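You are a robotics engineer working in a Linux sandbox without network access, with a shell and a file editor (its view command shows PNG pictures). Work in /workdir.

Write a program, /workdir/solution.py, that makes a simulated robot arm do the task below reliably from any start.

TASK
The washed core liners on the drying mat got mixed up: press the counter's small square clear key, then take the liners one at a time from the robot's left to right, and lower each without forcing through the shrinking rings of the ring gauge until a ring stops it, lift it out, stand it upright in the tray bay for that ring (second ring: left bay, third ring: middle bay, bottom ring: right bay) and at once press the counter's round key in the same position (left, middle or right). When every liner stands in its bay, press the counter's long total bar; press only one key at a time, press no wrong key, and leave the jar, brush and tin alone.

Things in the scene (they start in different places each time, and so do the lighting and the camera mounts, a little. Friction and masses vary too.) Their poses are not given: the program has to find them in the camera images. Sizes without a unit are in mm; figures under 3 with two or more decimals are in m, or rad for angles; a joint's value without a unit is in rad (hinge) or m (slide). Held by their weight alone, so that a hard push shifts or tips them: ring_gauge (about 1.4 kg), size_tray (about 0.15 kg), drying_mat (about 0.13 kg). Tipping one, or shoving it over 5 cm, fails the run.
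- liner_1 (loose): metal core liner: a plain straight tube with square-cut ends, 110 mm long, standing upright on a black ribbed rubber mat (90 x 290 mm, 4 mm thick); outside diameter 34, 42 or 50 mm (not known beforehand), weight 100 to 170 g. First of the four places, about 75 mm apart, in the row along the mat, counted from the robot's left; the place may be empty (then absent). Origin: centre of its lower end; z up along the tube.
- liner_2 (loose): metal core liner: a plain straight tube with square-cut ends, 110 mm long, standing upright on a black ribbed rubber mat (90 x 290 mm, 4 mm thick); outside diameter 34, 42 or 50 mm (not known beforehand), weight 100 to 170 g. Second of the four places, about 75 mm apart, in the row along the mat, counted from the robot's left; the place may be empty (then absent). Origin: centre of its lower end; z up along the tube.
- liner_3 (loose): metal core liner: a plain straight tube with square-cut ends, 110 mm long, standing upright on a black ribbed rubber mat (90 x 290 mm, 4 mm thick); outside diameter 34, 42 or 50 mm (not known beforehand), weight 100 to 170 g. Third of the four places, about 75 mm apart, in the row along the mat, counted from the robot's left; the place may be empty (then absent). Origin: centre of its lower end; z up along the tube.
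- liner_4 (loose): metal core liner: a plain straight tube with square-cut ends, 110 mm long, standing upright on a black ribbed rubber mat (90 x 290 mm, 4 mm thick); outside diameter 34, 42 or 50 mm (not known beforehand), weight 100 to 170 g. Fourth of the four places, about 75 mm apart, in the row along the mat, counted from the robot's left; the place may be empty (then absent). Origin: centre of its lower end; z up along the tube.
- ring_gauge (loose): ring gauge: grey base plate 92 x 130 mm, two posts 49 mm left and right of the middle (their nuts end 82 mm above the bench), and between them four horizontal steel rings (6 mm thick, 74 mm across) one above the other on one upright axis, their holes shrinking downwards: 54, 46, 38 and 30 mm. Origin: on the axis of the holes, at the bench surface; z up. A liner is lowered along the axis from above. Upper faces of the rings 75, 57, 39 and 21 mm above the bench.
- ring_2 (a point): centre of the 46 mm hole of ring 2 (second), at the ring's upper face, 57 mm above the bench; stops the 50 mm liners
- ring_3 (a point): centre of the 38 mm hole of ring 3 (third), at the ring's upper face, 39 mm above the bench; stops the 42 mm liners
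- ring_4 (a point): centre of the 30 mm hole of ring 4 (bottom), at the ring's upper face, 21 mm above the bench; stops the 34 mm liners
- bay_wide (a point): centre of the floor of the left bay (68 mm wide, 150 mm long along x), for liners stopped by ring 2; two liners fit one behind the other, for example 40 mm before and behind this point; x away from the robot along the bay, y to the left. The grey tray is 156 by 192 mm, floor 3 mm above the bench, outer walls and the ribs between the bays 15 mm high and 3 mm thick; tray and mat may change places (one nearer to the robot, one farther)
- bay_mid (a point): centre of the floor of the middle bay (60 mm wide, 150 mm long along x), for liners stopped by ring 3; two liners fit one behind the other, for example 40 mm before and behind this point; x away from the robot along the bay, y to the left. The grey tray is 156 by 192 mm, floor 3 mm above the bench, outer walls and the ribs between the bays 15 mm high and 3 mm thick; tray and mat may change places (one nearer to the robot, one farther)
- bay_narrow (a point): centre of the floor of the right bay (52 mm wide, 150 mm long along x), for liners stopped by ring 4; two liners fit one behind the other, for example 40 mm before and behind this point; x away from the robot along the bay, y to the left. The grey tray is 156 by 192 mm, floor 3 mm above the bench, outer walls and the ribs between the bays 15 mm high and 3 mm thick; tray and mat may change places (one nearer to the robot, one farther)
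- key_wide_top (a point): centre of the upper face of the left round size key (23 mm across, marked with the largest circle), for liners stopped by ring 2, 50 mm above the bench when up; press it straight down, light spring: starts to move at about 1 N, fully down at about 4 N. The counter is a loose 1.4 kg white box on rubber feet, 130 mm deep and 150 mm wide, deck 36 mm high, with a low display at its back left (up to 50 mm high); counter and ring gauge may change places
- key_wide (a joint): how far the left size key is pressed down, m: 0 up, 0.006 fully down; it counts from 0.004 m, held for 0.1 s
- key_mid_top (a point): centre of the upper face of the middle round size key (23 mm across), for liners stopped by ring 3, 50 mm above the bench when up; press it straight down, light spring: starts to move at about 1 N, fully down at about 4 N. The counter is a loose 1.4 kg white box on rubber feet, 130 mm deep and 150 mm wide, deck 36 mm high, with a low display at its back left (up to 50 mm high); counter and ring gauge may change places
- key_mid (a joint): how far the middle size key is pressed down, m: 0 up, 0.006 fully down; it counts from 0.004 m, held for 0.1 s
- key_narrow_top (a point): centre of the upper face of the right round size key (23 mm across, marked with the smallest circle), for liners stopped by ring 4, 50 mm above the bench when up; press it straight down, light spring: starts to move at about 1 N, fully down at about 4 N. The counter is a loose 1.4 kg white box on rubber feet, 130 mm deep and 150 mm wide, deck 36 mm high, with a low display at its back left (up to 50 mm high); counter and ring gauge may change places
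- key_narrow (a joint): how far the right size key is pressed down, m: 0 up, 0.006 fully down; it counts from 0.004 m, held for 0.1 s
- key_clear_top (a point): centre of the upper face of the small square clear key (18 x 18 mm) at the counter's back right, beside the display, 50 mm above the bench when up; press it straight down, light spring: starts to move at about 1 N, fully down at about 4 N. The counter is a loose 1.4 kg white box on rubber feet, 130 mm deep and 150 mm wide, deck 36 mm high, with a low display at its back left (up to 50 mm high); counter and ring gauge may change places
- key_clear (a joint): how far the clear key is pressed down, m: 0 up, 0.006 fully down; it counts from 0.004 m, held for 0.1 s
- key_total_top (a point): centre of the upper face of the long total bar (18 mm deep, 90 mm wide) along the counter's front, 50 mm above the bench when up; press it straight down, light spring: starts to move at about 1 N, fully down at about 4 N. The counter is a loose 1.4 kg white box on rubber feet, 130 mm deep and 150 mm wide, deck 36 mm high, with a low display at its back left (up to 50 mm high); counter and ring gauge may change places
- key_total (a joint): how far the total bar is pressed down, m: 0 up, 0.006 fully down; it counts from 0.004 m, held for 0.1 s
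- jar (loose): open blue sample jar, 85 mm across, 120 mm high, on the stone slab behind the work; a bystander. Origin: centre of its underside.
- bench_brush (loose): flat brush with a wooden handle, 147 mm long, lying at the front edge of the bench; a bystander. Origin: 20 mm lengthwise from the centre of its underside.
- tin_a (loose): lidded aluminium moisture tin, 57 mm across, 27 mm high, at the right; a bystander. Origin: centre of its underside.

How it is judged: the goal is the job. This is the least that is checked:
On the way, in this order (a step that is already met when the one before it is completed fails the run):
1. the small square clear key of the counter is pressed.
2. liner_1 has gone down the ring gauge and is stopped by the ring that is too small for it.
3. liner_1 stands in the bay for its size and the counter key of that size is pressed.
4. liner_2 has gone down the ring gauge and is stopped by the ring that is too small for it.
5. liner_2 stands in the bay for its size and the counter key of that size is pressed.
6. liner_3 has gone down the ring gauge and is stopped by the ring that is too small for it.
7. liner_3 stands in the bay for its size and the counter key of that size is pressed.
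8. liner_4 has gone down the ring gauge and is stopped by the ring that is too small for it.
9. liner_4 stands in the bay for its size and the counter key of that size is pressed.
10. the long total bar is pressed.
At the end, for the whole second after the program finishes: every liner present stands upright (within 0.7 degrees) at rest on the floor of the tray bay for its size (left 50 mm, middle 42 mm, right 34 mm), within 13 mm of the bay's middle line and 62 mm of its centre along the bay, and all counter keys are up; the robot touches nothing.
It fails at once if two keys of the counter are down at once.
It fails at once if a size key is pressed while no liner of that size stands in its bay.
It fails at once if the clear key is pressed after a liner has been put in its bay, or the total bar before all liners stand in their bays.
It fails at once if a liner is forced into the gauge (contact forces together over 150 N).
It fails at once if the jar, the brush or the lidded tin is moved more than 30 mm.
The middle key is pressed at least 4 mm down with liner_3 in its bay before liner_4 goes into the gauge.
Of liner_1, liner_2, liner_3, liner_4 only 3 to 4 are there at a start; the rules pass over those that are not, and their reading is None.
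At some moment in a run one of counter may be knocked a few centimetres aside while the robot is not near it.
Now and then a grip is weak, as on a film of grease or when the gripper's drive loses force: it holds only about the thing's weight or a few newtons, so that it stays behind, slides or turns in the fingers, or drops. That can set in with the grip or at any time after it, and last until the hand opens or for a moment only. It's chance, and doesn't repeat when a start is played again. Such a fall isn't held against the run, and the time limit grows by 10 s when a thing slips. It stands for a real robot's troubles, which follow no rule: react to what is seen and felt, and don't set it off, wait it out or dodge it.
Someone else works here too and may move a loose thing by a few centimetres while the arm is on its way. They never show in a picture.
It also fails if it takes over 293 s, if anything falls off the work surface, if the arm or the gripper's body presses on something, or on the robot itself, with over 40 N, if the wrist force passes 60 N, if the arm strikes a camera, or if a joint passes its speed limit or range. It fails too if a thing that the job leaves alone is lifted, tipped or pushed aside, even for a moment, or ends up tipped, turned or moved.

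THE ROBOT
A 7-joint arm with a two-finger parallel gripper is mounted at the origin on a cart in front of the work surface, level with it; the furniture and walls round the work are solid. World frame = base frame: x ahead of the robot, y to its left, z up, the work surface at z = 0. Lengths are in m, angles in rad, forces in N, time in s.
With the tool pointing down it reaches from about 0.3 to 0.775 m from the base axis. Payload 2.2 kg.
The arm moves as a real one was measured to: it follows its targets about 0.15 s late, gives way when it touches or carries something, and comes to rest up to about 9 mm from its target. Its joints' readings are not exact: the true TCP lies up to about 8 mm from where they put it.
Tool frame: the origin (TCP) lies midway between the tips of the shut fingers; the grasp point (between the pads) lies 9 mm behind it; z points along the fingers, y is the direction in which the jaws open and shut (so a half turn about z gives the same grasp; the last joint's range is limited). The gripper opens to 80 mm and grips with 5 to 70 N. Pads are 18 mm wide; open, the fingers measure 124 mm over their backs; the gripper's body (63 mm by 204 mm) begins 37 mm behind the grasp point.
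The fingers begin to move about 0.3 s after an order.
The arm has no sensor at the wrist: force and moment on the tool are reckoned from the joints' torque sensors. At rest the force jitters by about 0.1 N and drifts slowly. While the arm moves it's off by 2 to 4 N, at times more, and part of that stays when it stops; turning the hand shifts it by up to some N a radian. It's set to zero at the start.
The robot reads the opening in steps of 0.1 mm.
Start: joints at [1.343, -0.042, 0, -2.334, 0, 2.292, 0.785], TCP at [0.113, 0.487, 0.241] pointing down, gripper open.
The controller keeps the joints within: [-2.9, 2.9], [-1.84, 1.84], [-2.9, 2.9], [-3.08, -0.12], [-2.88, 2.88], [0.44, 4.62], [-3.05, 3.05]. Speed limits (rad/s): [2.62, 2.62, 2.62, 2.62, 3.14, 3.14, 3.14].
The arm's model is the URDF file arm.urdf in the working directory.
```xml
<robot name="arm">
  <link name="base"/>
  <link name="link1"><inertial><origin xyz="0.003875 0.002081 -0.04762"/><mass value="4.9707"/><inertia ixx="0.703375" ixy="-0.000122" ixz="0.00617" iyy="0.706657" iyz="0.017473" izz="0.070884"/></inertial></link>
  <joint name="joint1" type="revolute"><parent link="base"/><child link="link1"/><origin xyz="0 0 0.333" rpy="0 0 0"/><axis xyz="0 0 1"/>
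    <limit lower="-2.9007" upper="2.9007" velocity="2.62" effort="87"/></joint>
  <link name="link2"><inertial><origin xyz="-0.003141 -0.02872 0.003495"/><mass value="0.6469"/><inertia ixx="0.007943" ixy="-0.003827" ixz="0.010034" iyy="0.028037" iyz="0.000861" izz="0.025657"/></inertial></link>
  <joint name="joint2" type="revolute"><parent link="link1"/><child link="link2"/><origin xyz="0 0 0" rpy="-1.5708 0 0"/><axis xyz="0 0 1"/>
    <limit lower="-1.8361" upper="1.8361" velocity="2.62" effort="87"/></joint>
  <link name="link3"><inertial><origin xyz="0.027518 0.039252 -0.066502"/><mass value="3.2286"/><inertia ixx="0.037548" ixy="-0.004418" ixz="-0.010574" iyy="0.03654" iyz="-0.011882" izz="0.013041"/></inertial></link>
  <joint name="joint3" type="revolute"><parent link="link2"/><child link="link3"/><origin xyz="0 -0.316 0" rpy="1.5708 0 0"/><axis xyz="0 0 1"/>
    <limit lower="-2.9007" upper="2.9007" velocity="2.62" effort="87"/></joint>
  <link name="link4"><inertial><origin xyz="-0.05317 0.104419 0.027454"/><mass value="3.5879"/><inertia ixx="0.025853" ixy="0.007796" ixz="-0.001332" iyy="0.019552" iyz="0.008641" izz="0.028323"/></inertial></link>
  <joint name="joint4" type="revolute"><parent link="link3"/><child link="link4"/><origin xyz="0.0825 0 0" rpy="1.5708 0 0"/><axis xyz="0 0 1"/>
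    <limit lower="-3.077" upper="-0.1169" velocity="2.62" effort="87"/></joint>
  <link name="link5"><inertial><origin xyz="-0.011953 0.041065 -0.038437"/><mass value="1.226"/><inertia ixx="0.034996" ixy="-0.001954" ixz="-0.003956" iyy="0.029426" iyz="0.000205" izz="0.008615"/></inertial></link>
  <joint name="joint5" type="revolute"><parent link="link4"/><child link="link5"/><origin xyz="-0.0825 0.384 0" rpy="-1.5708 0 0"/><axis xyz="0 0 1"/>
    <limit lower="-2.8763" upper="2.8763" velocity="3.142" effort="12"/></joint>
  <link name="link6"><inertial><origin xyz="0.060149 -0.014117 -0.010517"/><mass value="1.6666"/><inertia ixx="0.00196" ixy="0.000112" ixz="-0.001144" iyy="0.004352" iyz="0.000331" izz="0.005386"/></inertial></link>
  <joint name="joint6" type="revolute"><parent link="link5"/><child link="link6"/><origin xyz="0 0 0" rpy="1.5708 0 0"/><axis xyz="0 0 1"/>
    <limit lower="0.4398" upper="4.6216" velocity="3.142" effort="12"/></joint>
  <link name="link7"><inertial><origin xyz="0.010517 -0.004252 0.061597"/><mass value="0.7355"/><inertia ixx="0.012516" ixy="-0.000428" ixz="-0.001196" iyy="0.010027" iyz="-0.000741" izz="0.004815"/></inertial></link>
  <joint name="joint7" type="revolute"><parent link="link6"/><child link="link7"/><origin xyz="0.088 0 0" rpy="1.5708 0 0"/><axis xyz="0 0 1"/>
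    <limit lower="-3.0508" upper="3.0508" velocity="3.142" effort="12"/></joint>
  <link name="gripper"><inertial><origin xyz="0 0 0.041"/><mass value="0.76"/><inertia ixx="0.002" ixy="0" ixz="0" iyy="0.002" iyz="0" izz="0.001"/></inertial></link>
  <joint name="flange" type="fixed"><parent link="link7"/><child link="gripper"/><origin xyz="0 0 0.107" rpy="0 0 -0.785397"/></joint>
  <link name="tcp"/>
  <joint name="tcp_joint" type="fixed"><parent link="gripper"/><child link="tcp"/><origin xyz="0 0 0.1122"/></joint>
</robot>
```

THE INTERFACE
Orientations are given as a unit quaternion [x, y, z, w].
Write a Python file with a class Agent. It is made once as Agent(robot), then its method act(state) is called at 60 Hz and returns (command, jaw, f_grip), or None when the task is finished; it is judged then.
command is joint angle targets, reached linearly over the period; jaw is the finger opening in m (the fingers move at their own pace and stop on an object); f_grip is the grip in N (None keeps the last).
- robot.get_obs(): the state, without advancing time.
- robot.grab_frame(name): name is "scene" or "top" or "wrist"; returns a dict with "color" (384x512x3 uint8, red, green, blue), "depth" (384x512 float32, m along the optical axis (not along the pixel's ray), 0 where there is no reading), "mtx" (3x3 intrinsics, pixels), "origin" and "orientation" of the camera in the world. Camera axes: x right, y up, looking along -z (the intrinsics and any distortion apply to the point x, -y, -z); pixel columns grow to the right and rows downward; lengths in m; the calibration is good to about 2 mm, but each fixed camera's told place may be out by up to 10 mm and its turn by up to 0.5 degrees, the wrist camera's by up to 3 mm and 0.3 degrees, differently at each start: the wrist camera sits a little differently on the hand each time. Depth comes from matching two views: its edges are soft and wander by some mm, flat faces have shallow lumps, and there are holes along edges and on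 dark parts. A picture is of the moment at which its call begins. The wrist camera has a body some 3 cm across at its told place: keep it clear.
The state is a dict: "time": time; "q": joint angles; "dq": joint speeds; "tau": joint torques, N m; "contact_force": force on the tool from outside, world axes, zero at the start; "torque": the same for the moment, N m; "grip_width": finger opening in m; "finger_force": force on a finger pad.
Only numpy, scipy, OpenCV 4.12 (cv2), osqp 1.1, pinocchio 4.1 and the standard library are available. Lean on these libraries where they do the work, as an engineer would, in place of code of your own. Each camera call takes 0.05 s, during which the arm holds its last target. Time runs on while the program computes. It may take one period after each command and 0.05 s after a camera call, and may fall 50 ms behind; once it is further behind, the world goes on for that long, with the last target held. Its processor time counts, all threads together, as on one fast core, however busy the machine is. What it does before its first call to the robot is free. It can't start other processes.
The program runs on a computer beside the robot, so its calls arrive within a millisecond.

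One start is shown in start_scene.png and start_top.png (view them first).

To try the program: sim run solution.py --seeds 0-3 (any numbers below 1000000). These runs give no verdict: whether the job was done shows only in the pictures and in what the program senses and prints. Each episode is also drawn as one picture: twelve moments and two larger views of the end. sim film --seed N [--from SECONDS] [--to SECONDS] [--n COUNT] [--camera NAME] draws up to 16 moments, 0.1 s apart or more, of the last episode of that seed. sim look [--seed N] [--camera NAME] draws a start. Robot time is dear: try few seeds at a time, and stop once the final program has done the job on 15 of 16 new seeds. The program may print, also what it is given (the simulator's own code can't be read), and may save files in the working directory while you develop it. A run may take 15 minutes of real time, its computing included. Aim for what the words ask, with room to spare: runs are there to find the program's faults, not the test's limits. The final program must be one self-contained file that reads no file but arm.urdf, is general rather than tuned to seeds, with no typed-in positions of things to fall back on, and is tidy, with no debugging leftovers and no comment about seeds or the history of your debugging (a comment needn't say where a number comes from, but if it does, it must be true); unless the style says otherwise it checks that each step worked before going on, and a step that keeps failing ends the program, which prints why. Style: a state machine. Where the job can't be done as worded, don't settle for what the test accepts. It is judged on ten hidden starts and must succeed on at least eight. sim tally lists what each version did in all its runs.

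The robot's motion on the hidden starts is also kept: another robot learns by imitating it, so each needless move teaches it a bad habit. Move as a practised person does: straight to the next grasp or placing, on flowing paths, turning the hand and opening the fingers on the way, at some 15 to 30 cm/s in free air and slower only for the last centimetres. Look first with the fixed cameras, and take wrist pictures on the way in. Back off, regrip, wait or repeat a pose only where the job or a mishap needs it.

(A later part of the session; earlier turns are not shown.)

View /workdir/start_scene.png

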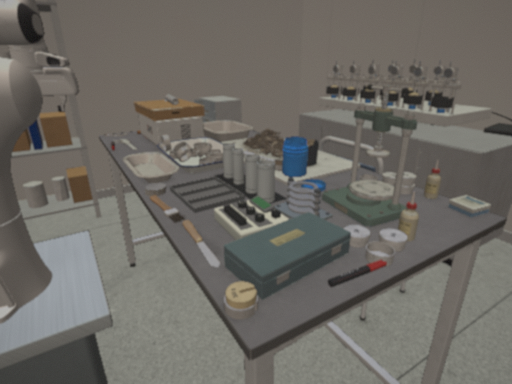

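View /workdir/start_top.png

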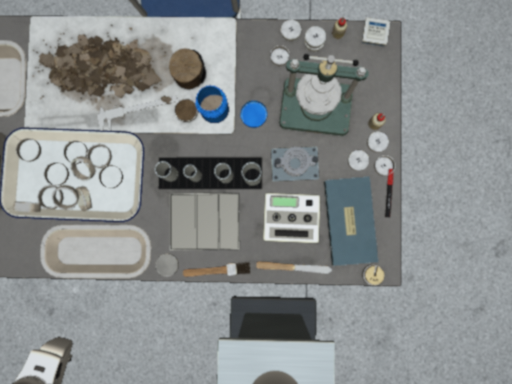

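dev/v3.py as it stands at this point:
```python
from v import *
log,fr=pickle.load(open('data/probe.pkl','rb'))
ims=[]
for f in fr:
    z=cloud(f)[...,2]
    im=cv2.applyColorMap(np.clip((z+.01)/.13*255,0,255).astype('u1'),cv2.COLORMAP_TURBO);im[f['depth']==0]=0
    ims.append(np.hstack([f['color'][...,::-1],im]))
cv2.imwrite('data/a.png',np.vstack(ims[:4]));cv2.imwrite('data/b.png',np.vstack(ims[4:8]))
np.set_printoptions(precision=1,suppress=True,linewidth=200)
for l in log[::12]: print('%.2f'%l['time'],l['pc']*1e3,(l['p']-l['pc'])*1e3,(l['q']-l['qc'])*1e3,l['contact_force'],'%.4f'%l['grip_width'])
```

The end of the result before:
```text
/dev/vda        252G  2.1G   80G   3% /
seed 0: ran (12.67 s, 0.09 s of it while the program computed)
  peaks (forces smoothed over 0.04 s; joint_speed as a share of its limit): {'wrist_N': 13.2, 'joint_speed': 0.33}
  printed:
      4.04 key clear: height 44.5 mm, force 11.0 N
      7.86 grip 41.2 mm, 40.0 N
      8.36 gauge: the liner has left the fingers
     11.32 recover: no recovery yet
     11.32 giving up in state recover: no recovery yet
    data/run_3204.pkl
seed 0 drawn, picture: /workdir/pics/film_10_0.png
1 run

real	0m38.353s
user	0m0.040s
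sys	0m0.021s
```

```bash
cd /workdir; cat > dev/show.py <<'E'
import pickle,sys,numpy as np,cv2
np.set_printoptions(precision=1,suppress=True,linewidth=220)
d=pickle.load(open(f'data/run_{sys.argv[1]}.pkl','rb'));a,b=float(sys.argv[2]),float(sys.argv[3]);st=int(sys.argv[4]) if len(sys.argv)>4 else 6
ev=[(t,'## '+s) for t,s in d['said']]
for l in (d['log'][::st] if st else []): ev.append((l['time'],f"{l['tcp']*1e3} ref{l['ref'][:3]*1e3} yaw{l['ref'][3]:.2f} e{(l['want']-l['q'])*1e3} F{l['contact_force']} w{l['grip_width']*1e3:.1f} ff{l['finger_force']:.0f} {'Y' if l['y'] else ''}"))
for t,i,m,dbg,wh,err,L,tcp,held in d['pics']:
    s=f"PIC{i} {'' if dbg['trusted'] else 'UNTRUSTED%d'%dbg['plane']} tcp{tcp*1e3}"
    if m: s+=f" m{m['planar']*1e3} {m['agreement']:.2f} {m['coverage']:.2f} {m['sharpness']:.3f}"
    if 'tube' in dbg: u=dbg['tube'];s+=' tube '+(f"{u['end']*1e3} {u['axis'][:2]*1e3}" if u else 'None')
    else: s+=' L '+' '.join(str(np.r_[x,z]*1e3) for x,r,z in L)
    if 'placed' in dbg: s+=str(dbg['placed'])
    ev.append((t,s))
for t,s in sorted(ev,key=lambda e:e[0]):
    if a<=t<=b: print('%.2f'%t,s)
print('errors',d['pics'][-1][5]*1e3,'cpu',np.percentile([l['cpu'] for l in d['log']],[50,90,99,100])*1e3)
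fs=[(n,o,f) for n,o,f in d['frames'] if a<=o['time']<=b][-20:];ims=[]
for n,o,f in fs:
    im=cv2.resize(f['color'][...,::-1],(384,288));cv2.putText(im,'%.2f'%o['time'],(4,16),0,.6,(0,255,255),2);ims.append(im)
while len(ims)%4: ims.append(ims[0]*0)
if ims: cv2.imwrite('data/a.png',np.vstack([np.hstack(ims[i:i+4]) for i in range(0,len(ims),4)]))
E
python dev/show.py 3204 0 12 6
```

View /workdir/data/a.png

```text
0.00 ## survey
0.00 [112.8 486.6 241. ] ref[112.8 486.6 241. ] yaw1.34 e[0. 0. 0. 0. 0. 0. 0.] F[0. 0. 0.] w80.5 ff0 
0.21 ## clear
0.29 [112.9 486.4 240.8] ref[116.9 481.  239.5] yaw1.32 e[-1.5 -2.   0.  -2.9 -0.   2.2  2.2] F[-0.5  0.2  0.5] w80.5 ff0 
0.39 [116.4 480.7 237.8] ref[126.6 467.9 236.1] yaw1.26 e[-4.  -8.1  0.  -7.8 -0.   7.2  1.8] F[-1.9  1.5  0.9] w80.5 ff0 
0.49 [128.1 466.4 232.6] ref[141.3 448.  230.9] yaw1.18 e[ -2.6 -13.4   0.5 -10.4  -0.    8.3   1.3] F[-1.8  2.  -1.3] w80.5 ff0 
0.57 PIC2 UNTRUSTED0 tcp[142.1 449.1 228.1] m[ 391.9  -81.5 -242.1] 0.00 0.00 0.000 L [629.1 313.4 114. ] [618.3 242.9 114. ] [627.  173.9 114. ] [635.7  94.4 114. ]
0.64 [154.1 433.3 224.5] ref[165.7 414.9 222.4] yaw1.03 e[  1.6 -11.8   2.4  -8.3  -0.    7.6   1.9] F[ 2.4 -1.1 -0.4] w70.8 ff0 
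0.74 [169.3 411.2 220.2] ref[181.9 392.8 216.6] yaw0.94 e[-0.5 -7.5  2.6 -6.6 -0.   7.6  3. ] F[ 1.4  0.8 -1.5] w61.0 ff0 
0.84 [184.1 389.5 215.3] ref[198.2 370.8 210.9] yaw0.84 e[-4.  -4.1  2.6 -4.9 -0.   7.2 -0.2] F[ 1.1 -0.5  0.1] w51.0 ff0 
0.94 PIC3  tcp[199.9 367.4 209.5] m[ 391.9  -81.5 -242.1] 0.00 0.00 0.000 L [629.1 313.4 114. ] [618.3 242.9 114. ] [627.  173.9 114. ] [635.7  94.4 114. ]
0.99 [208.1 354.9 205.7] ref[222.6 337.7 202.3] yaw0.70 e[-3.4 -2.8  4.2 -1.  -4.8  8.2 -3. ] F[ 4.5 -0.5 -1.5] w36.0 ff0 
1.09 [224.  333.4 200. ] ref[238.9 315.6 196.6] yaw0.61 e[-4.7 -3.1  4.9 -0.9 -6.8  6.1  0.8] F[ 2.  -1.8 -0.8] w25.9 ff0 
1.19 [240.5 312.7 195.1] ref[255.2 293.6 190.9] yaw0.51 e[-6.7 -3.   5.2 -2.4 -7.   3.7  1.1] F[ 3.1 -0.2 -0.6] w16.0 ff0 
1.31 PIC4  tcp[259.8 287.3 188.9] m[ 391.9  -81.5 -242.1] 0.00 0.00 0.000 L [629.1 313.4 114. ] [618.3 242.9 114. ] [627.  173.9 114. ] [635.7  94.4 114. ]
1.34 [265.3 279.6 186.9] ref[279.6 260.5 182.3] yaw0.37 e[-6.4 -1.7  5.2 -1.9 -4.4  2.9 -0.7] F[ 2.8 -2.7  0.1] w2.1 ff0 
1.44 [281.1 257.3 181.6] ref[295.8 238.4 176.6] yaw0.27 e[-6.9  1.7  5.2  0.4 -3.6  2.9  1.4] F[ 4.5 -2.3  0.1] w0.5 ff0 
1.54 [297.  235.5 176.8] ref[312.1 216.4 170.9] yaw0.18 e[-8.   6.   5.2  2.3 -3.5  2.9  0.4] F[ 2.5 -3.9 -0.6] w0.5 ff0 
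1.68 PIC5  tcp[319.  205.9 169.2] m[385.5   4.9 410.1] 1.00 0.07 0.000 L [629.1 313.4 114. ] [618.3 242.9 114. ] [627.  173.9 114. ] [635.7  94.4 114. ]
1.69 [321.6 202.1 168.1] ref[336.5 183.3 162.3] yaw0.04 e[-6.7  6.3  5.   3.4 -3.4  1.4  0.4] F[ 1.7 -3.  -0.8] w0.5 ff0 
1.79 [337.4 179.5 161.4] ref[352.8 161.2 156.6] yaw-0.06 e[-5.6  5.2  4.6  5.6 -3.  -1.   2.2] F[ 4.1 -4.2 -1.1] w0.5 ff0 
1.89 [353.7 158.2 155.7] ref[369.1 139.2 150.8] yaw-0.15 e[-7.1  4.5  4.5  5.2 -2.9 -2.   0.8] F[ 4.5 -4.1 -1.2] w0.5 ff0 
2.04 [379.  125.2 147.5] ref[393.5 106.1 142.3] yaw-0.30 e[-6.3  3.4  4.6  2.7 -2.9 -0.8  0.8] F[ 4.  -4.9 -1.8] w0.5 ff0 
2.04 PIC6  tcp[379.  125.2 147.5] m[470.1 -26.6 121.5] 0.98 0.12 0.008 L [629.1 313.4 114. ] [618.3 242.9 114. ] [627.  173.9 114. ] [635.7  94.4 114. ]
2.14 [395.5 102.1 141.5] ref[409.7  84.  136.5] yaw-0.39 e[-3.7  2.5  4.4  2.5 -2.5 -0.6  2.9] F[ 3.9 -5.7 -2.6] w0.5 ff0 
2.24 [411.4  80.7 135.6] ref[426.   62.  130.8] yaw-0.49 e[-4.9  2.8  4.   3.6 -2.5 -1.4  2. ] F[ 2.7 -6.6 -0.6] w0.5 ff0 
2.34 [427.7  59.  130.1] ref[442.3  39.9 125.1] yaw-0.58 e[-5.3  3.2  3.6  3.8 -2.5 -1.8  1. ] F[ 3.9 -7.5 -2.6] w0.5 ff0 
2.41 PIC7  tcp[438.6  44.2 126.4] m[470.3 -28.4 115.9] 0.90 0.52 0.028 L [629.1 313.4 114. ] [618.3 242.9 114. ] [627.  173.9 114. ] [635.7  94.4 114. ]
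2.49 [452.8  25.  121.4] ref[466.5   6.7 116.5] yaw-0.72 e[-2.3  1.2  2.7  1.7 -2.5 -1.5  2.2] F[ 3.  -9.5 -3. ] w0.5 ff0 
2.59 [468.3   3.3 115.4] ref[482.1 -15.7 110.6] yaw-0.82 e[-2.4  1.7  1.9  3.1 -2.5 -2.1  2.7] F[ 2.8 -7.7 -1.2] w0.5 ff0 
2.69 [484.1 -18.9 109.8] ref[497.1 -38.  104.7] yaw-0.92 e[-2.8  2.6  1.6  4.6 -2.4 -5.5  1.8] F[ 0.9 -9.8 -1. ] w0.5 ff0 
2.77 PIC8  tcp[496.8 -37.6 105. ] m[470.3 -28.2 110.6] 0.88 0.68 0.026 L [629.1 313.4 114. ] [618.3 242.9 114. ] [627.  173.9 114. ] [635.7  94.4 114. ]
2.84 [506.4 -51.3 100.4] ref[512.9 -61.9  93.9] yaw-1.02 e[ 1.1 -0.2 -0.2  1.4 -2.9 -7.5 -1.4] F[  2.  -11.9  -0.8] w0.5 ff0 
2.99 [515.8 -68.6  87.5] ref[517.  -68.1  79.8] yaw-1.05 e[ 5.5 -2.8 -1.9 -3.3 -1.   3.3  1.3] F[  2.1 -10.2  -0.8] w0.5 ff0 
2.99 PIC9  tcp[515.8 -68.6  87.5] m[469.8 -27.5 118.4] 0.89 0.47 0.027 L [629.1 313.4 114. ] [618.3 242.9 114. ] [627.  173.9 114. ] [635.7  94.4 114. ]
3.09 [516.8 -69.   77.7] ref[516.9 -67.9  70.3] yaw-1.05 e[ 4.7 -2.  -2.8 -3.4 -1.4  6.4 -1.3] F[ 3.2 -9.7 -1.2] w0.5 ff0 
3.19 [516.7 -68.1  69.1] ref[516.9 -67.5  62.7] yaw-1.05 e[ 4.9  0.3 -3.8 -1.2 -1.7  4.3 -0.7] F[  2.2 -11.2  -0.9] w0.5 ff0 
3.29 [516.2 -67.9  62. ] ref[516.8 -67.3  57.2] yaw-1.05 e[ 5.5  1.8 -3.9  1.1 -0.9  2.1 -0. ] F[  1.3 -10.3   0.3] w0.5 ff0 
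3.39 [516.1 -67.9  56.8] ref[516.8 -67.3  52.6] yaw-1.05 e[ 5.8  2.2 -4.   1.9 -0.4  1.1  0.3] F[  0.6 -10.7   0.2] w0.5 ff0 
3.49 [516.3 -67.8  52.4] ref[516.8 -67.3  48.1] yaw-1.05 e[ 5.7  2.2 -4.1  1.5 -0.5  1.3  0.3] F[-0.9 -9.4  0.7] w0.5 ff0 
3.59 [516.4 -67.7  48.1] ref[516.8 -67.3  43.8] yaw-1.05 e[ 5.5  2.5 -4.1  1.1 -0.5  2.1  0.3] F[-0.8 -9.4  1.7] w0.5 ff1 
3.69 [516.4 -67.7  44.9] ref[516.8 -67.3  40.7] yaw-1.05 e[ 5.5  4.9 -4.1  1.7 -0.5  3.8  0.3] F[ -1.2 -10.3   2.3] w0.5 ff2 Y
3.79 [516.6 -67.7  44.5] ref[516.8 -67.3  39.3] yaw-1.05 e[ 5.5 11.2 -4.1  3.1 -0.5  8.   0.3] F[ -6.5 -10.   10. ] w0.5 ff6 Y
3.89 [516.6 -67.7  44.5] ref[516.8 -67.3  39. ] yaw-1.05 e[ 5.5 14.4 -4.1  3.9 -0.5 10.5  0.3] F[ -6.4 -10.1   9.9] w0.5 ff6 Y
3.99 [516.6 -67.7  44.5] ref[516.8 -67.3  39. ] yaw-1.05 e[ 5.5 14.8 -4.1  4.  -0.5 10.8  0.3] F[ -6.  -10.   10.3] w0.5 ff6 Y
4.04 ## key clear: height 44.5 mm, force 11.0 N
4.09 [516.5 -67.7  44.5] ref[516.8 -67.3  39.4] yaw-1.05 e[ 5.5 14.8 -4.1  4.  -0.5 10.8  0.3] F[-6.  -9.9 10.3] w0.5 ff6 
4.19 [516.5 -67.7  44.5] ref[516.8 -67.3  43.1] yaw-1.05 e[ 5.5 13.1 -4.1  3.6 -0.5  9.5  0.3] F[ -6.  -10.   10.3] w0.5 ff6 
4.29 [516.7 -67.7  45.3] ref[516.8 -67.3  52.6] yaw-1.05 e[ 5.5  3.1 -4.1  1.6 -0.5  0.5  0.3] F[ -2.4 -10.5   1.1] w0.5 ff2 
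4.39 [516.9 -67.7  50.7] ref[516.8 -67.3  67. ] yaw-1.05 e[  5.4 -10.4  -4.1  -1.9  -0.5  -9.1   0.3] F[ -1.5 -10.7  -3.6] w0.5 ff0 
4.41 ## choose
4.41 ## pick
4.49 [519.1 -67.4  64. ] ref[517.3 -65.6  82. ] yaw-1.05 e[  4.4 -17.9  -4.1  -7.6  -0.5 -14.    0.4] F[  1.9 -10.8  -0.9] w0.5 ff0 
4.59 [521.1 -65.3  80.7] ref[519.9 -56.9  94.7] yaw-1.05 e[  4.6 -15.2  -4.1 -10.2  -0.5  -9.7   2.9] F[  0.7 -11.7  -0.8] w0.5 ff0 
4.69 [522.9 -55.8  95.4] ref[525.3 -38.7 104.9] yaw-1.05 e[ 6.5 -7.  -4.1 -5.9 -0.5 -4.9  4.6] F[  0.9 -11.6  -0.1] w0.5 ff0 
4.78 PIC10  tcp[525.5 -40.1 104.6] L [629.1 313.4 114. ] [618.3 242.9 114. ] [627.  173.9 114. ] [635.7  94.4 114. ]
4.84 [529.6 -23.  110.8] ref[536.2  -1.6 118.4] yaw-1.05 e[ 5.4  1.3 -4.6  3.9 -1.1 -5.9  3.9] F[  1.6 -10.    0.3] w9.8 ff0 
4.94 [536.9   2.9 119. ] ref[543.7  23.9 126.8] yaw-1.05 e[ 4.7  0.4 -4.8  5.  -1.3 -8.4  3.9] F[-0.2 -9.4 -2.3] w19.5 ff0 
5.04 [544.6  27.9 127.7] ref[551.4  49.9 133.2] yaw-1.05 e[ 5.7  1.3 -4.8  4.7 -1.2 -7.3  4.2] F[  2.4 -11.2   0.6] w29.4 ff0 
5.14 PIC11  tcp[552.1  53.4 135. ] L [629.1 313.4 114. ] [618.3 242.9 114. ] [627.  173.9 114. ] [629.2  96.2 114.4]
5.19 [555.9  67.2 137.3] ref[563.1  89.7 137.9] yaw-1.05 e[ 6.1  5.7 -5.2  5.7 -1.5 -4.   3. ] F[  0.4 -12.1   1.8] w44.4 ff0 
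5.29 [562.9  93.7 139.2] ref[571.  116.5 139.3] yaw-1.05 e[ 6.3  6.8 -5.4  8.3 -1.5 -4.6  3.4] F[  1.5 -10.5  -0.6] w54.4 ff0 
5.39 [570.9 120.2 139.5] ref[578.9 143.3 140.6] yaw-1.05 e[ 6.6  4.8 -5.5  8.4  0.  -6.3  2.7] F[  2.1 -10.6  -0.6] w64.3 ff0 
5.51 PIC12  tcp[580.6 151.8 140.5] L [629.1 313.4 114. ] [618.3 242.9 114. ] [619.8 176.5 114.3] [629.3  96.3 114.7]
5.54 [583.3 161.4 140.9] ref[590.8 183.6 142.6] yaw-1.05 e[ 5.5  2.  -5.8  5.9 -0.7 -6.5  1.3] F[  1.6 -11.7  -1.9] w67.8 ff0 
5.64 [590.7 188.4 142.3] ref[598.7 210.4 143.9] yaw-1.05 e[ 5.1  2.9 -5.9  7.  -1.2 -6.2  1.3] F[  0.5 -10.6  -1.6] w68.0 ff0 
5.74 [598.6 214.5 144.1] ref[606.6 237.2 145.2] yaw-1.05 e[ 6.1  4.6 -6.   8.3 -1.3 -5.8  1.9] F[  1.7 -10.6   0.2] w68.0 ff0 
5.88 PIC13  tcp[609.2 249.8 146.4] L [629.1 313.4 114. ] [610.6 246.4 113.8] [619.5 176.6 114.3] [629.3  96.3 114.7]
5.89 [610.3 254.7 146.5] ref[618.2 276.6 146.6] yaw-1.05 e[ 6.   5.9 -6.4  9.3 -0.4 -5.4  1.1] F[  2.2 -12.9  -1.5] w68.0 ff0 
5.99 [617.3 281.4 146.8] ref[624.2 297.1 143.2] yaw-1.05 e[ 3.7  5.7 -6.1  8.7 -0.9 -4.1 -0.5] F[ 1.2 -8.3  0.4] w68.0 ff0 
6.09 PIC14  tcp[623.2 300.8 142.6] L [620.6 315.5 113.5] [610.3 245.9 113.8] [619.5 175.8 114.3] [629.3  96.3 114.7]
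6.14 [625.6 307.2 138.3] ref[627.3 311.7 131.1] yaw-1.05 e[ 1.5  1.5 -3.9  2.4 -1.2 -0.5 -1.3] F[ 1.9 -9.2 -0.4] w68.0 ff0 
6.24 [627.3 313.3 128.8] ref[624.8 314.2 125.2] yaw-1.05 e[ 1.  -6.5 -2.1 -9.8 -0.1  8.3 -1.3] F[  2.1 -10.5  -2.2] w68.0 ff0 
6.31 PIC15  tcp[626.1 314.2 124.3] L [620.6 315.5 113.8] [610.3 245.9 114.2] [619.5 175.8 114.3] [629.3  96.3 114.7]
6.39 [624.5 315.2 122.3] ref[621.  315.4 123.7] yaw-1.05 e[  2.4 -11.1  -1.7 -16.6   0.1  12.4  -0.2] F[  2.7 -10.2  -0.8] w68.0 ff0 
6.53 PIC16  tcp[622.8 316.8 122.1] L [620.5 315.3 113.6] [610.2 245.7 113.9] [619.5 175.8 114.3] [629.3  96.3 114.7]
6.54 [622.6 316.8 122.1] ref[620.5 315.5 123.8] yaw-1.05 e[  1.3 -12.4  -1.6 -18.1  -0.1  10.5   0.1] F[  1.8 -10.1  -0.3] w68.0 ff0 
6.64 [622.2 316.7 122.4] ref[620.5 315.4 123.7] yaw-1.05 e[  1.  -10.6  -1.5 -15.6  -0.2   9.5   0.1] F[  1.8 -10.   -0.2] w68.0 ff0 
6.74 PIC17  tcp[621.8 316.5 122.8] L [620.4 315.2 113.5] [610.2 245.7 113.9] [619.5 175.8 114.3] [629.3  96.3 114.7]
6.79 [621.6 316.3 122.9] ref[620.5 315.3 123.5] yaw-1.05 e[  0.9  -7.4  -1.4 -11.8  -0.3   8.2  -0. ] F[ 1.3 -9.3 -0.7] w68.0 ff0 
6.89 [621.3 316.1 122.8] ref[620.4 315.3 121.6] yaw-1.05 e[ 0.9 -6.  -1.3 -9.9 -0.3  7.4 -0.1] F[ 1.3 -9.  -0.4] w68.0 ff0 
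6.99 [620.6 315.8 121.3] ref[620.4 315.2 116.3] yaw-1.05 e[ 0.8 -2.4 -1.3 -5.9 -0.4  6.7 -0.1] F[ 0.9 -9.1 -0.5] w68.0 ff0 
7.09 [619.5 315.2 116.9] ref[620.4 315.2 107.6] yaw-1.05 e[ 0.8  3.9 -1.3  0.5 -0.4  6.3 -0.1] F[ 0.1 -9.1  0.3] w68.0 ff0 
7.19 [619.2 315.  108.3] ref[620.4 315.2  97.7] yaw-1.05 e[ 0.8  5.9 -1.3  3.1 -0.4  5.6 -0.2] F[ 1.7 -8.6 -0.1] w68.0 ff0 
7.29 [619.1 314.9  97.1] ref[620.4 315.2  88.9] yaw-1.05 e[ 0.8  4.3 -1.2  4.2 -0.4  2.6 -0.2] F[  1.6 -10.9  -1.2] w68.0 ff0 
7.39 [619.1 314.9  87.3] ref[620.4 315.2  83.5] yaw-1.05 e[ 0.8  2.1 -1.1  4.8 -0.4 -0.8 -0.1] F[  1.8 -10.8  -1.4] w68.0 ff0 
7.49 [619.5 315.   82.3] ref[620.4 315.2  81.6] yaw-1.05 e[ 0.8  1.  -1.1  3.5 -0.4 -1.6 -0.1] F[  2.5 -10.9  -1.6] w68.0 ff0 
7.59 [619.9 315.3  81.8] ref[620.4 315.2  81.5] yaw-1.05 e[ 0.8  1.7 -1.1  2.2 -0.4 -0.4 -0.2] F[  2.9 -10.4  -1.1] w61.8 ff0 
7.69 [620.3 315.5  82.3] ref[620.4 315.2  81.5] yaw-1.05 e[ 0.8  1.8 -1.1  1.1 -0.4 -0.3 -0.1] F[ 3.4 -9.9 -1.1] w52.3 ff0 
7.79 [620.3 315.5  82.3] ref[620.4 315.2  81.5] yaw-1.05 e[ 0.8  1.8 -1.1  1.1 -0.4 -0.3 -0.1] F[ 3.9 -9.5 -1.4] w42.3 ff1 
7.86 ## grip 41.2 mm, 40.0 N
7.89 [620.3 315.5  82.3] ref[620.4 315.2  81.7] yaw-1.05 e[ 0.8  1.8 -1.1  1.1 -0.4 -0.3 -0.1] F[ 3.7 -9.8 -1.4] w41.2 ff40 
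7.99 [620.3 315.5  82.3] ref[620.4 315.2  84.5] yaw-1.05 e[ 0.8  1.1 -1.1  1.  -0.4 -0.9 -0.2] F[ 3.6 -9.9 -1.3] w41.4 ff30 
8.07 ## gauge
8.09 [620.7 315.6  83.3] ref[620.4 315.2  93.1] yaw-1.05 e[ 0.8 -4.1 -1.1 -0.2 -0.4 -6.2 -0.2] F[ 3.4 -9.3 -3. ] w41.7 ff8 
8.19 [621.1 315.8  90.3] ref[620.5 314.5 108.4] yaw-1.05 e[  0.7  -9.6  -1.   -2.2  -0.4 -10.5  -0.2] F[  2.1 -10.7  -3.9] w41.9 ff8 
8.29 [621.9 315.3 107.2] ref[620.7 311.9 129.5] yaw-1.05 e[ -0.6 -10.9   0.2  -5.7  -0.4  -8.6  -1.6] F[  0.3 -10.8  -1.9] w41.7 ff8 
8.36 ## gauge: the liner has left the fingers
8.36 ## recover
8.39 [623.  313.2 132.3] ref[621.  307.5 154.5] yaw-1.05 e[-3.  -8.2  2.1 -9.7 -0.4 -3.2 -5. ] F[ 0.1 -9.2 -1.8] w27.0 ff0 
8.49 [623.2 308.7 160.3] ref[621.3 303.  176.9] yaw-1.05 e[ -3.2  -3.9   2.1 -10.3  -0.4   2.1  -6.4] F[ 2.2 -9.7 -0.2] w7.3 ff0 
8.59 [622.6 303.2 182.5] ref[621.5 300.5 189.8] yaw-1.05 e[-2.1  0.6  2.1 -5.8 -0.4  3.7 -5.4] F[  1.1 -10.5  -0.2] w0.9 ff0 
8.69 [622.  300.  192.3] ref[621.6 299.7 193.4] yaw-1.05 e[-1.3  1.6  2.1 -0.9 -0.4  1.4 -4. ] F[  0.5 -10.8   0.3] w0.5 ff0 
8.79 [621.6 299.5 192.9] ref[621.6 299.7 193.6] yaw-1.05 e[-1.6 -0.5  2.1  0.8 -0.4 -1.3 -3.3] F[  0.8 -10.1  -1.1] w0.5 ff0 
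8.89 [621.5 299.4 192.7] ref[621.6 299.7 193.6] yaw-1.05 e[-1.6 -0.6  2.1  1.2 -0.4 -1.4 -2.9] F[ 1.1 -9.6 -0.8] w0.5 ff0 
8.99 [621.5 299.4 192.8] ref[621.6 299.7 193.6] yaw-1.05 e[-1.6 -0.6  2.1  1.1 -0.4 -1.4 -2.8] F[  0.9 -10.1  -0.7] w0.5 ff0 
9.09 [621.5 299.4 192.8] ref[621.6 299.7 193.6] yaw-1.05 e[-1.6 -0.6  2.1  1.1 -0.4 -1.4 -2.7] F[  0.6 -10.3  -0.9] w0.5 ff0 
9.19 [621.5 299.4 192.8] ref[621.6 299.7 193.6] yaw-1.05 e[-1.6 -0.6  2.1  1.1 -0.4 -1.3 -2.4] F[  0.7 -10.6  -0.7] w0.5 ff0 
9.29 [621.5 299.4 192.8] ref[621.6 299.7 193.6] yaw-1.05 e[-1.6 -0.6  2.1  1.  -0.4 -1.4 -2.3] F[  0.8 -10.5  -0.6] w0.5 ff0 
9.39 [621.6 299.4 192.9] ref[621.6 299.7 193.6] yaw-1.05 e[-1.6 -0.6  2.1  0.9 -0.4 -1.4 -2.2] F[  0.8 -10.2  -0.7] w0.5 ff0 
9.49 [621.6 299.5 192.9] ref[621.6 299.7 193.6] yaw-1.05 e[-1.6 -0.6  2.1  0.7 -0.4 -1.4 -2.1] F[  0.8 -10.5  -0.9] w0.5 ff0 
9.59 [621.6 299.5 193. ] ref[621.6 299.7 193.6] yaw-1.05 e[-1.6 -0.6  2.1  0.7 -0.4 -1.4 -2. ] F[  0.7 -10.5  -0.8] w0.5 ff0 
9.69 [621.7 299.5 193. ] ref[621.6 299.7 193.6] yaw-1.05 e[-1.6 -0.6  2.1  0.7 -0.4 -1.4 -1.9] F[  0.7 -10.6  -0.9] w1.6 ff0 
9.79 [621.7 299.5 193. ] ref[621.6 299.7 193.6] yaw-1.05 e[-1.6 -0.6  2.1  0.6 -0.4 -1.4 -1.9] F[  0.6 -10.7  -0.9] w9.8 ff0 
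9.89 [621.7 299.5 193. ] ref[621.6 299.7 193.6] yaw-1.05 e[-1.6 -0.6  2.1  0.5 -0.4 -1.4 -1.8] F[  0.6 -11.   -0.6] w19.5 ff0 
9.99 [621.7 299.5 193.1] ref[621.6 299.7 193.6] yaw-1.05 e[-1.6 -0.6  2.1  0.5 -0.4 -1.4 -1.6] F[  0.6 -11.1  -0.4] w29.4 ff0 
10.09 [621.7 299.5 193.1] ref[621.6 299.7 193.6] yaw-1.05 e[-1.6 -0.6  2.1  0.5 -0.4 -1.4 -1.6] F[  0.6 -11.   -0.3] w39.4 ff0 
10.19 [621.7 299.5 193.1] ref[621.6 299.7 193.6] yaw-1.05 e[-1.6 -0.6  2.1  0.4 -0.4 -1.4 -1.6] F[  0.8 -11.   -0.2] w49.5 ff0 
10.29 [621.8 299.5 193.1] ref[621.6 299.7 193.6] yaw-1.05 e[-1.6 -0.6  2.1  0.3 -0.4 -1.4 -1.5] F[  0.8 -11.3  -0.3] w59.4 ff0 
10.39 [621.8 299.5 193.1] ref[621.6 299.7 193.8] yaw-1.05 e[-1.6 -0.6  2.1  0.3 -0.4 -1.4 -1.4] F[  0.7 -11.1  -0.4] w69.5 ff0 
10.49 [621.9 299.6 193.4] ref[621.6 299.7 196.6] yaw-1.05 e[-1.6 -0.9  2.1  0.2 -0.4 -2.1 -1.3] F[  0.6 -11.   -0.8] w78.0 ff0 
10.59 [622.3 299.8 196.9] ref[621.6 299.7 205.1] yaw-1.05 e[-1.6 -1.7  2.1 -0.3 -0.4 -3.5 -1.3] F[  1.2 -10.5  -1.3] w79.8 ff0 
10.69 [622.4 299.8 206.9] ref[621.6 299.7 219. ] yaw-1.05 e[-1.6 -1.5  2.1 -1.3 -0.4 -2.1 -1.3] F[ 2.1 -9.8 -2. ] w79.9 ff0 
10.79 [622.2 299.8 222.3] ref[621.6 299.7 234.9] yaw-1.05 e[-1.6  0.1  2.1 -1.2 -0.3 -0.7 -1.3] F[  0.8 -10.4  -0.6] w79.9 ff0 
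10.89 [621.8 299.6 238.9] ref[621.6 299.7 250.9] yaw-1.05 e[-1.6  2.1  2.1  0.2 -0.4 -0.1 -1.3] F[ 1.1 -9.8 -0.4] w79.9 ff0 
10.99 [621.5 299.4 254.4] ref[621.6 299.7 265.6] yaw-1.05 e[-1.6  2.6  2.1  2.  -0.4 -0.9 -1.2] F[ 2.4 -9.8 -2.5] w79.9 ff0 
11.09 [621.4 299.4 268.1] ref[621.6 299.7 275.5] yaw-1.05 e[-1.6  2.2  2.1  2.4 -0.3 -1.4 -1.2] F[  0.4 -10.7  -1.3] w79.9 ff0 
11.19 [621.5 299.4 277. ] ref[621.6 299.7 279.5] yaw-1.05 e[-1.6  1.6  2.1  1.4 -0.4 -0.8 -1.2] F[  0.2 -10.5  -1.7] w79.9 ff0 
11.32 ## recover: no recovery yet
11.32 ## giving up in state recover: no recovery yet
11.32 PIC18  tcp[621.6 299.5 280.1] L [610.3 245.5 110.5] [619.  175.5 111.8] [629.3  96.3 114.7] [620.8 315.1 109.7]
errors [  0.   11.    3.    7.3  20.5 -11.4   0.    3.    3.3   1.2   1.6] cpu [  0.    0.7  64.6 355.7]
```

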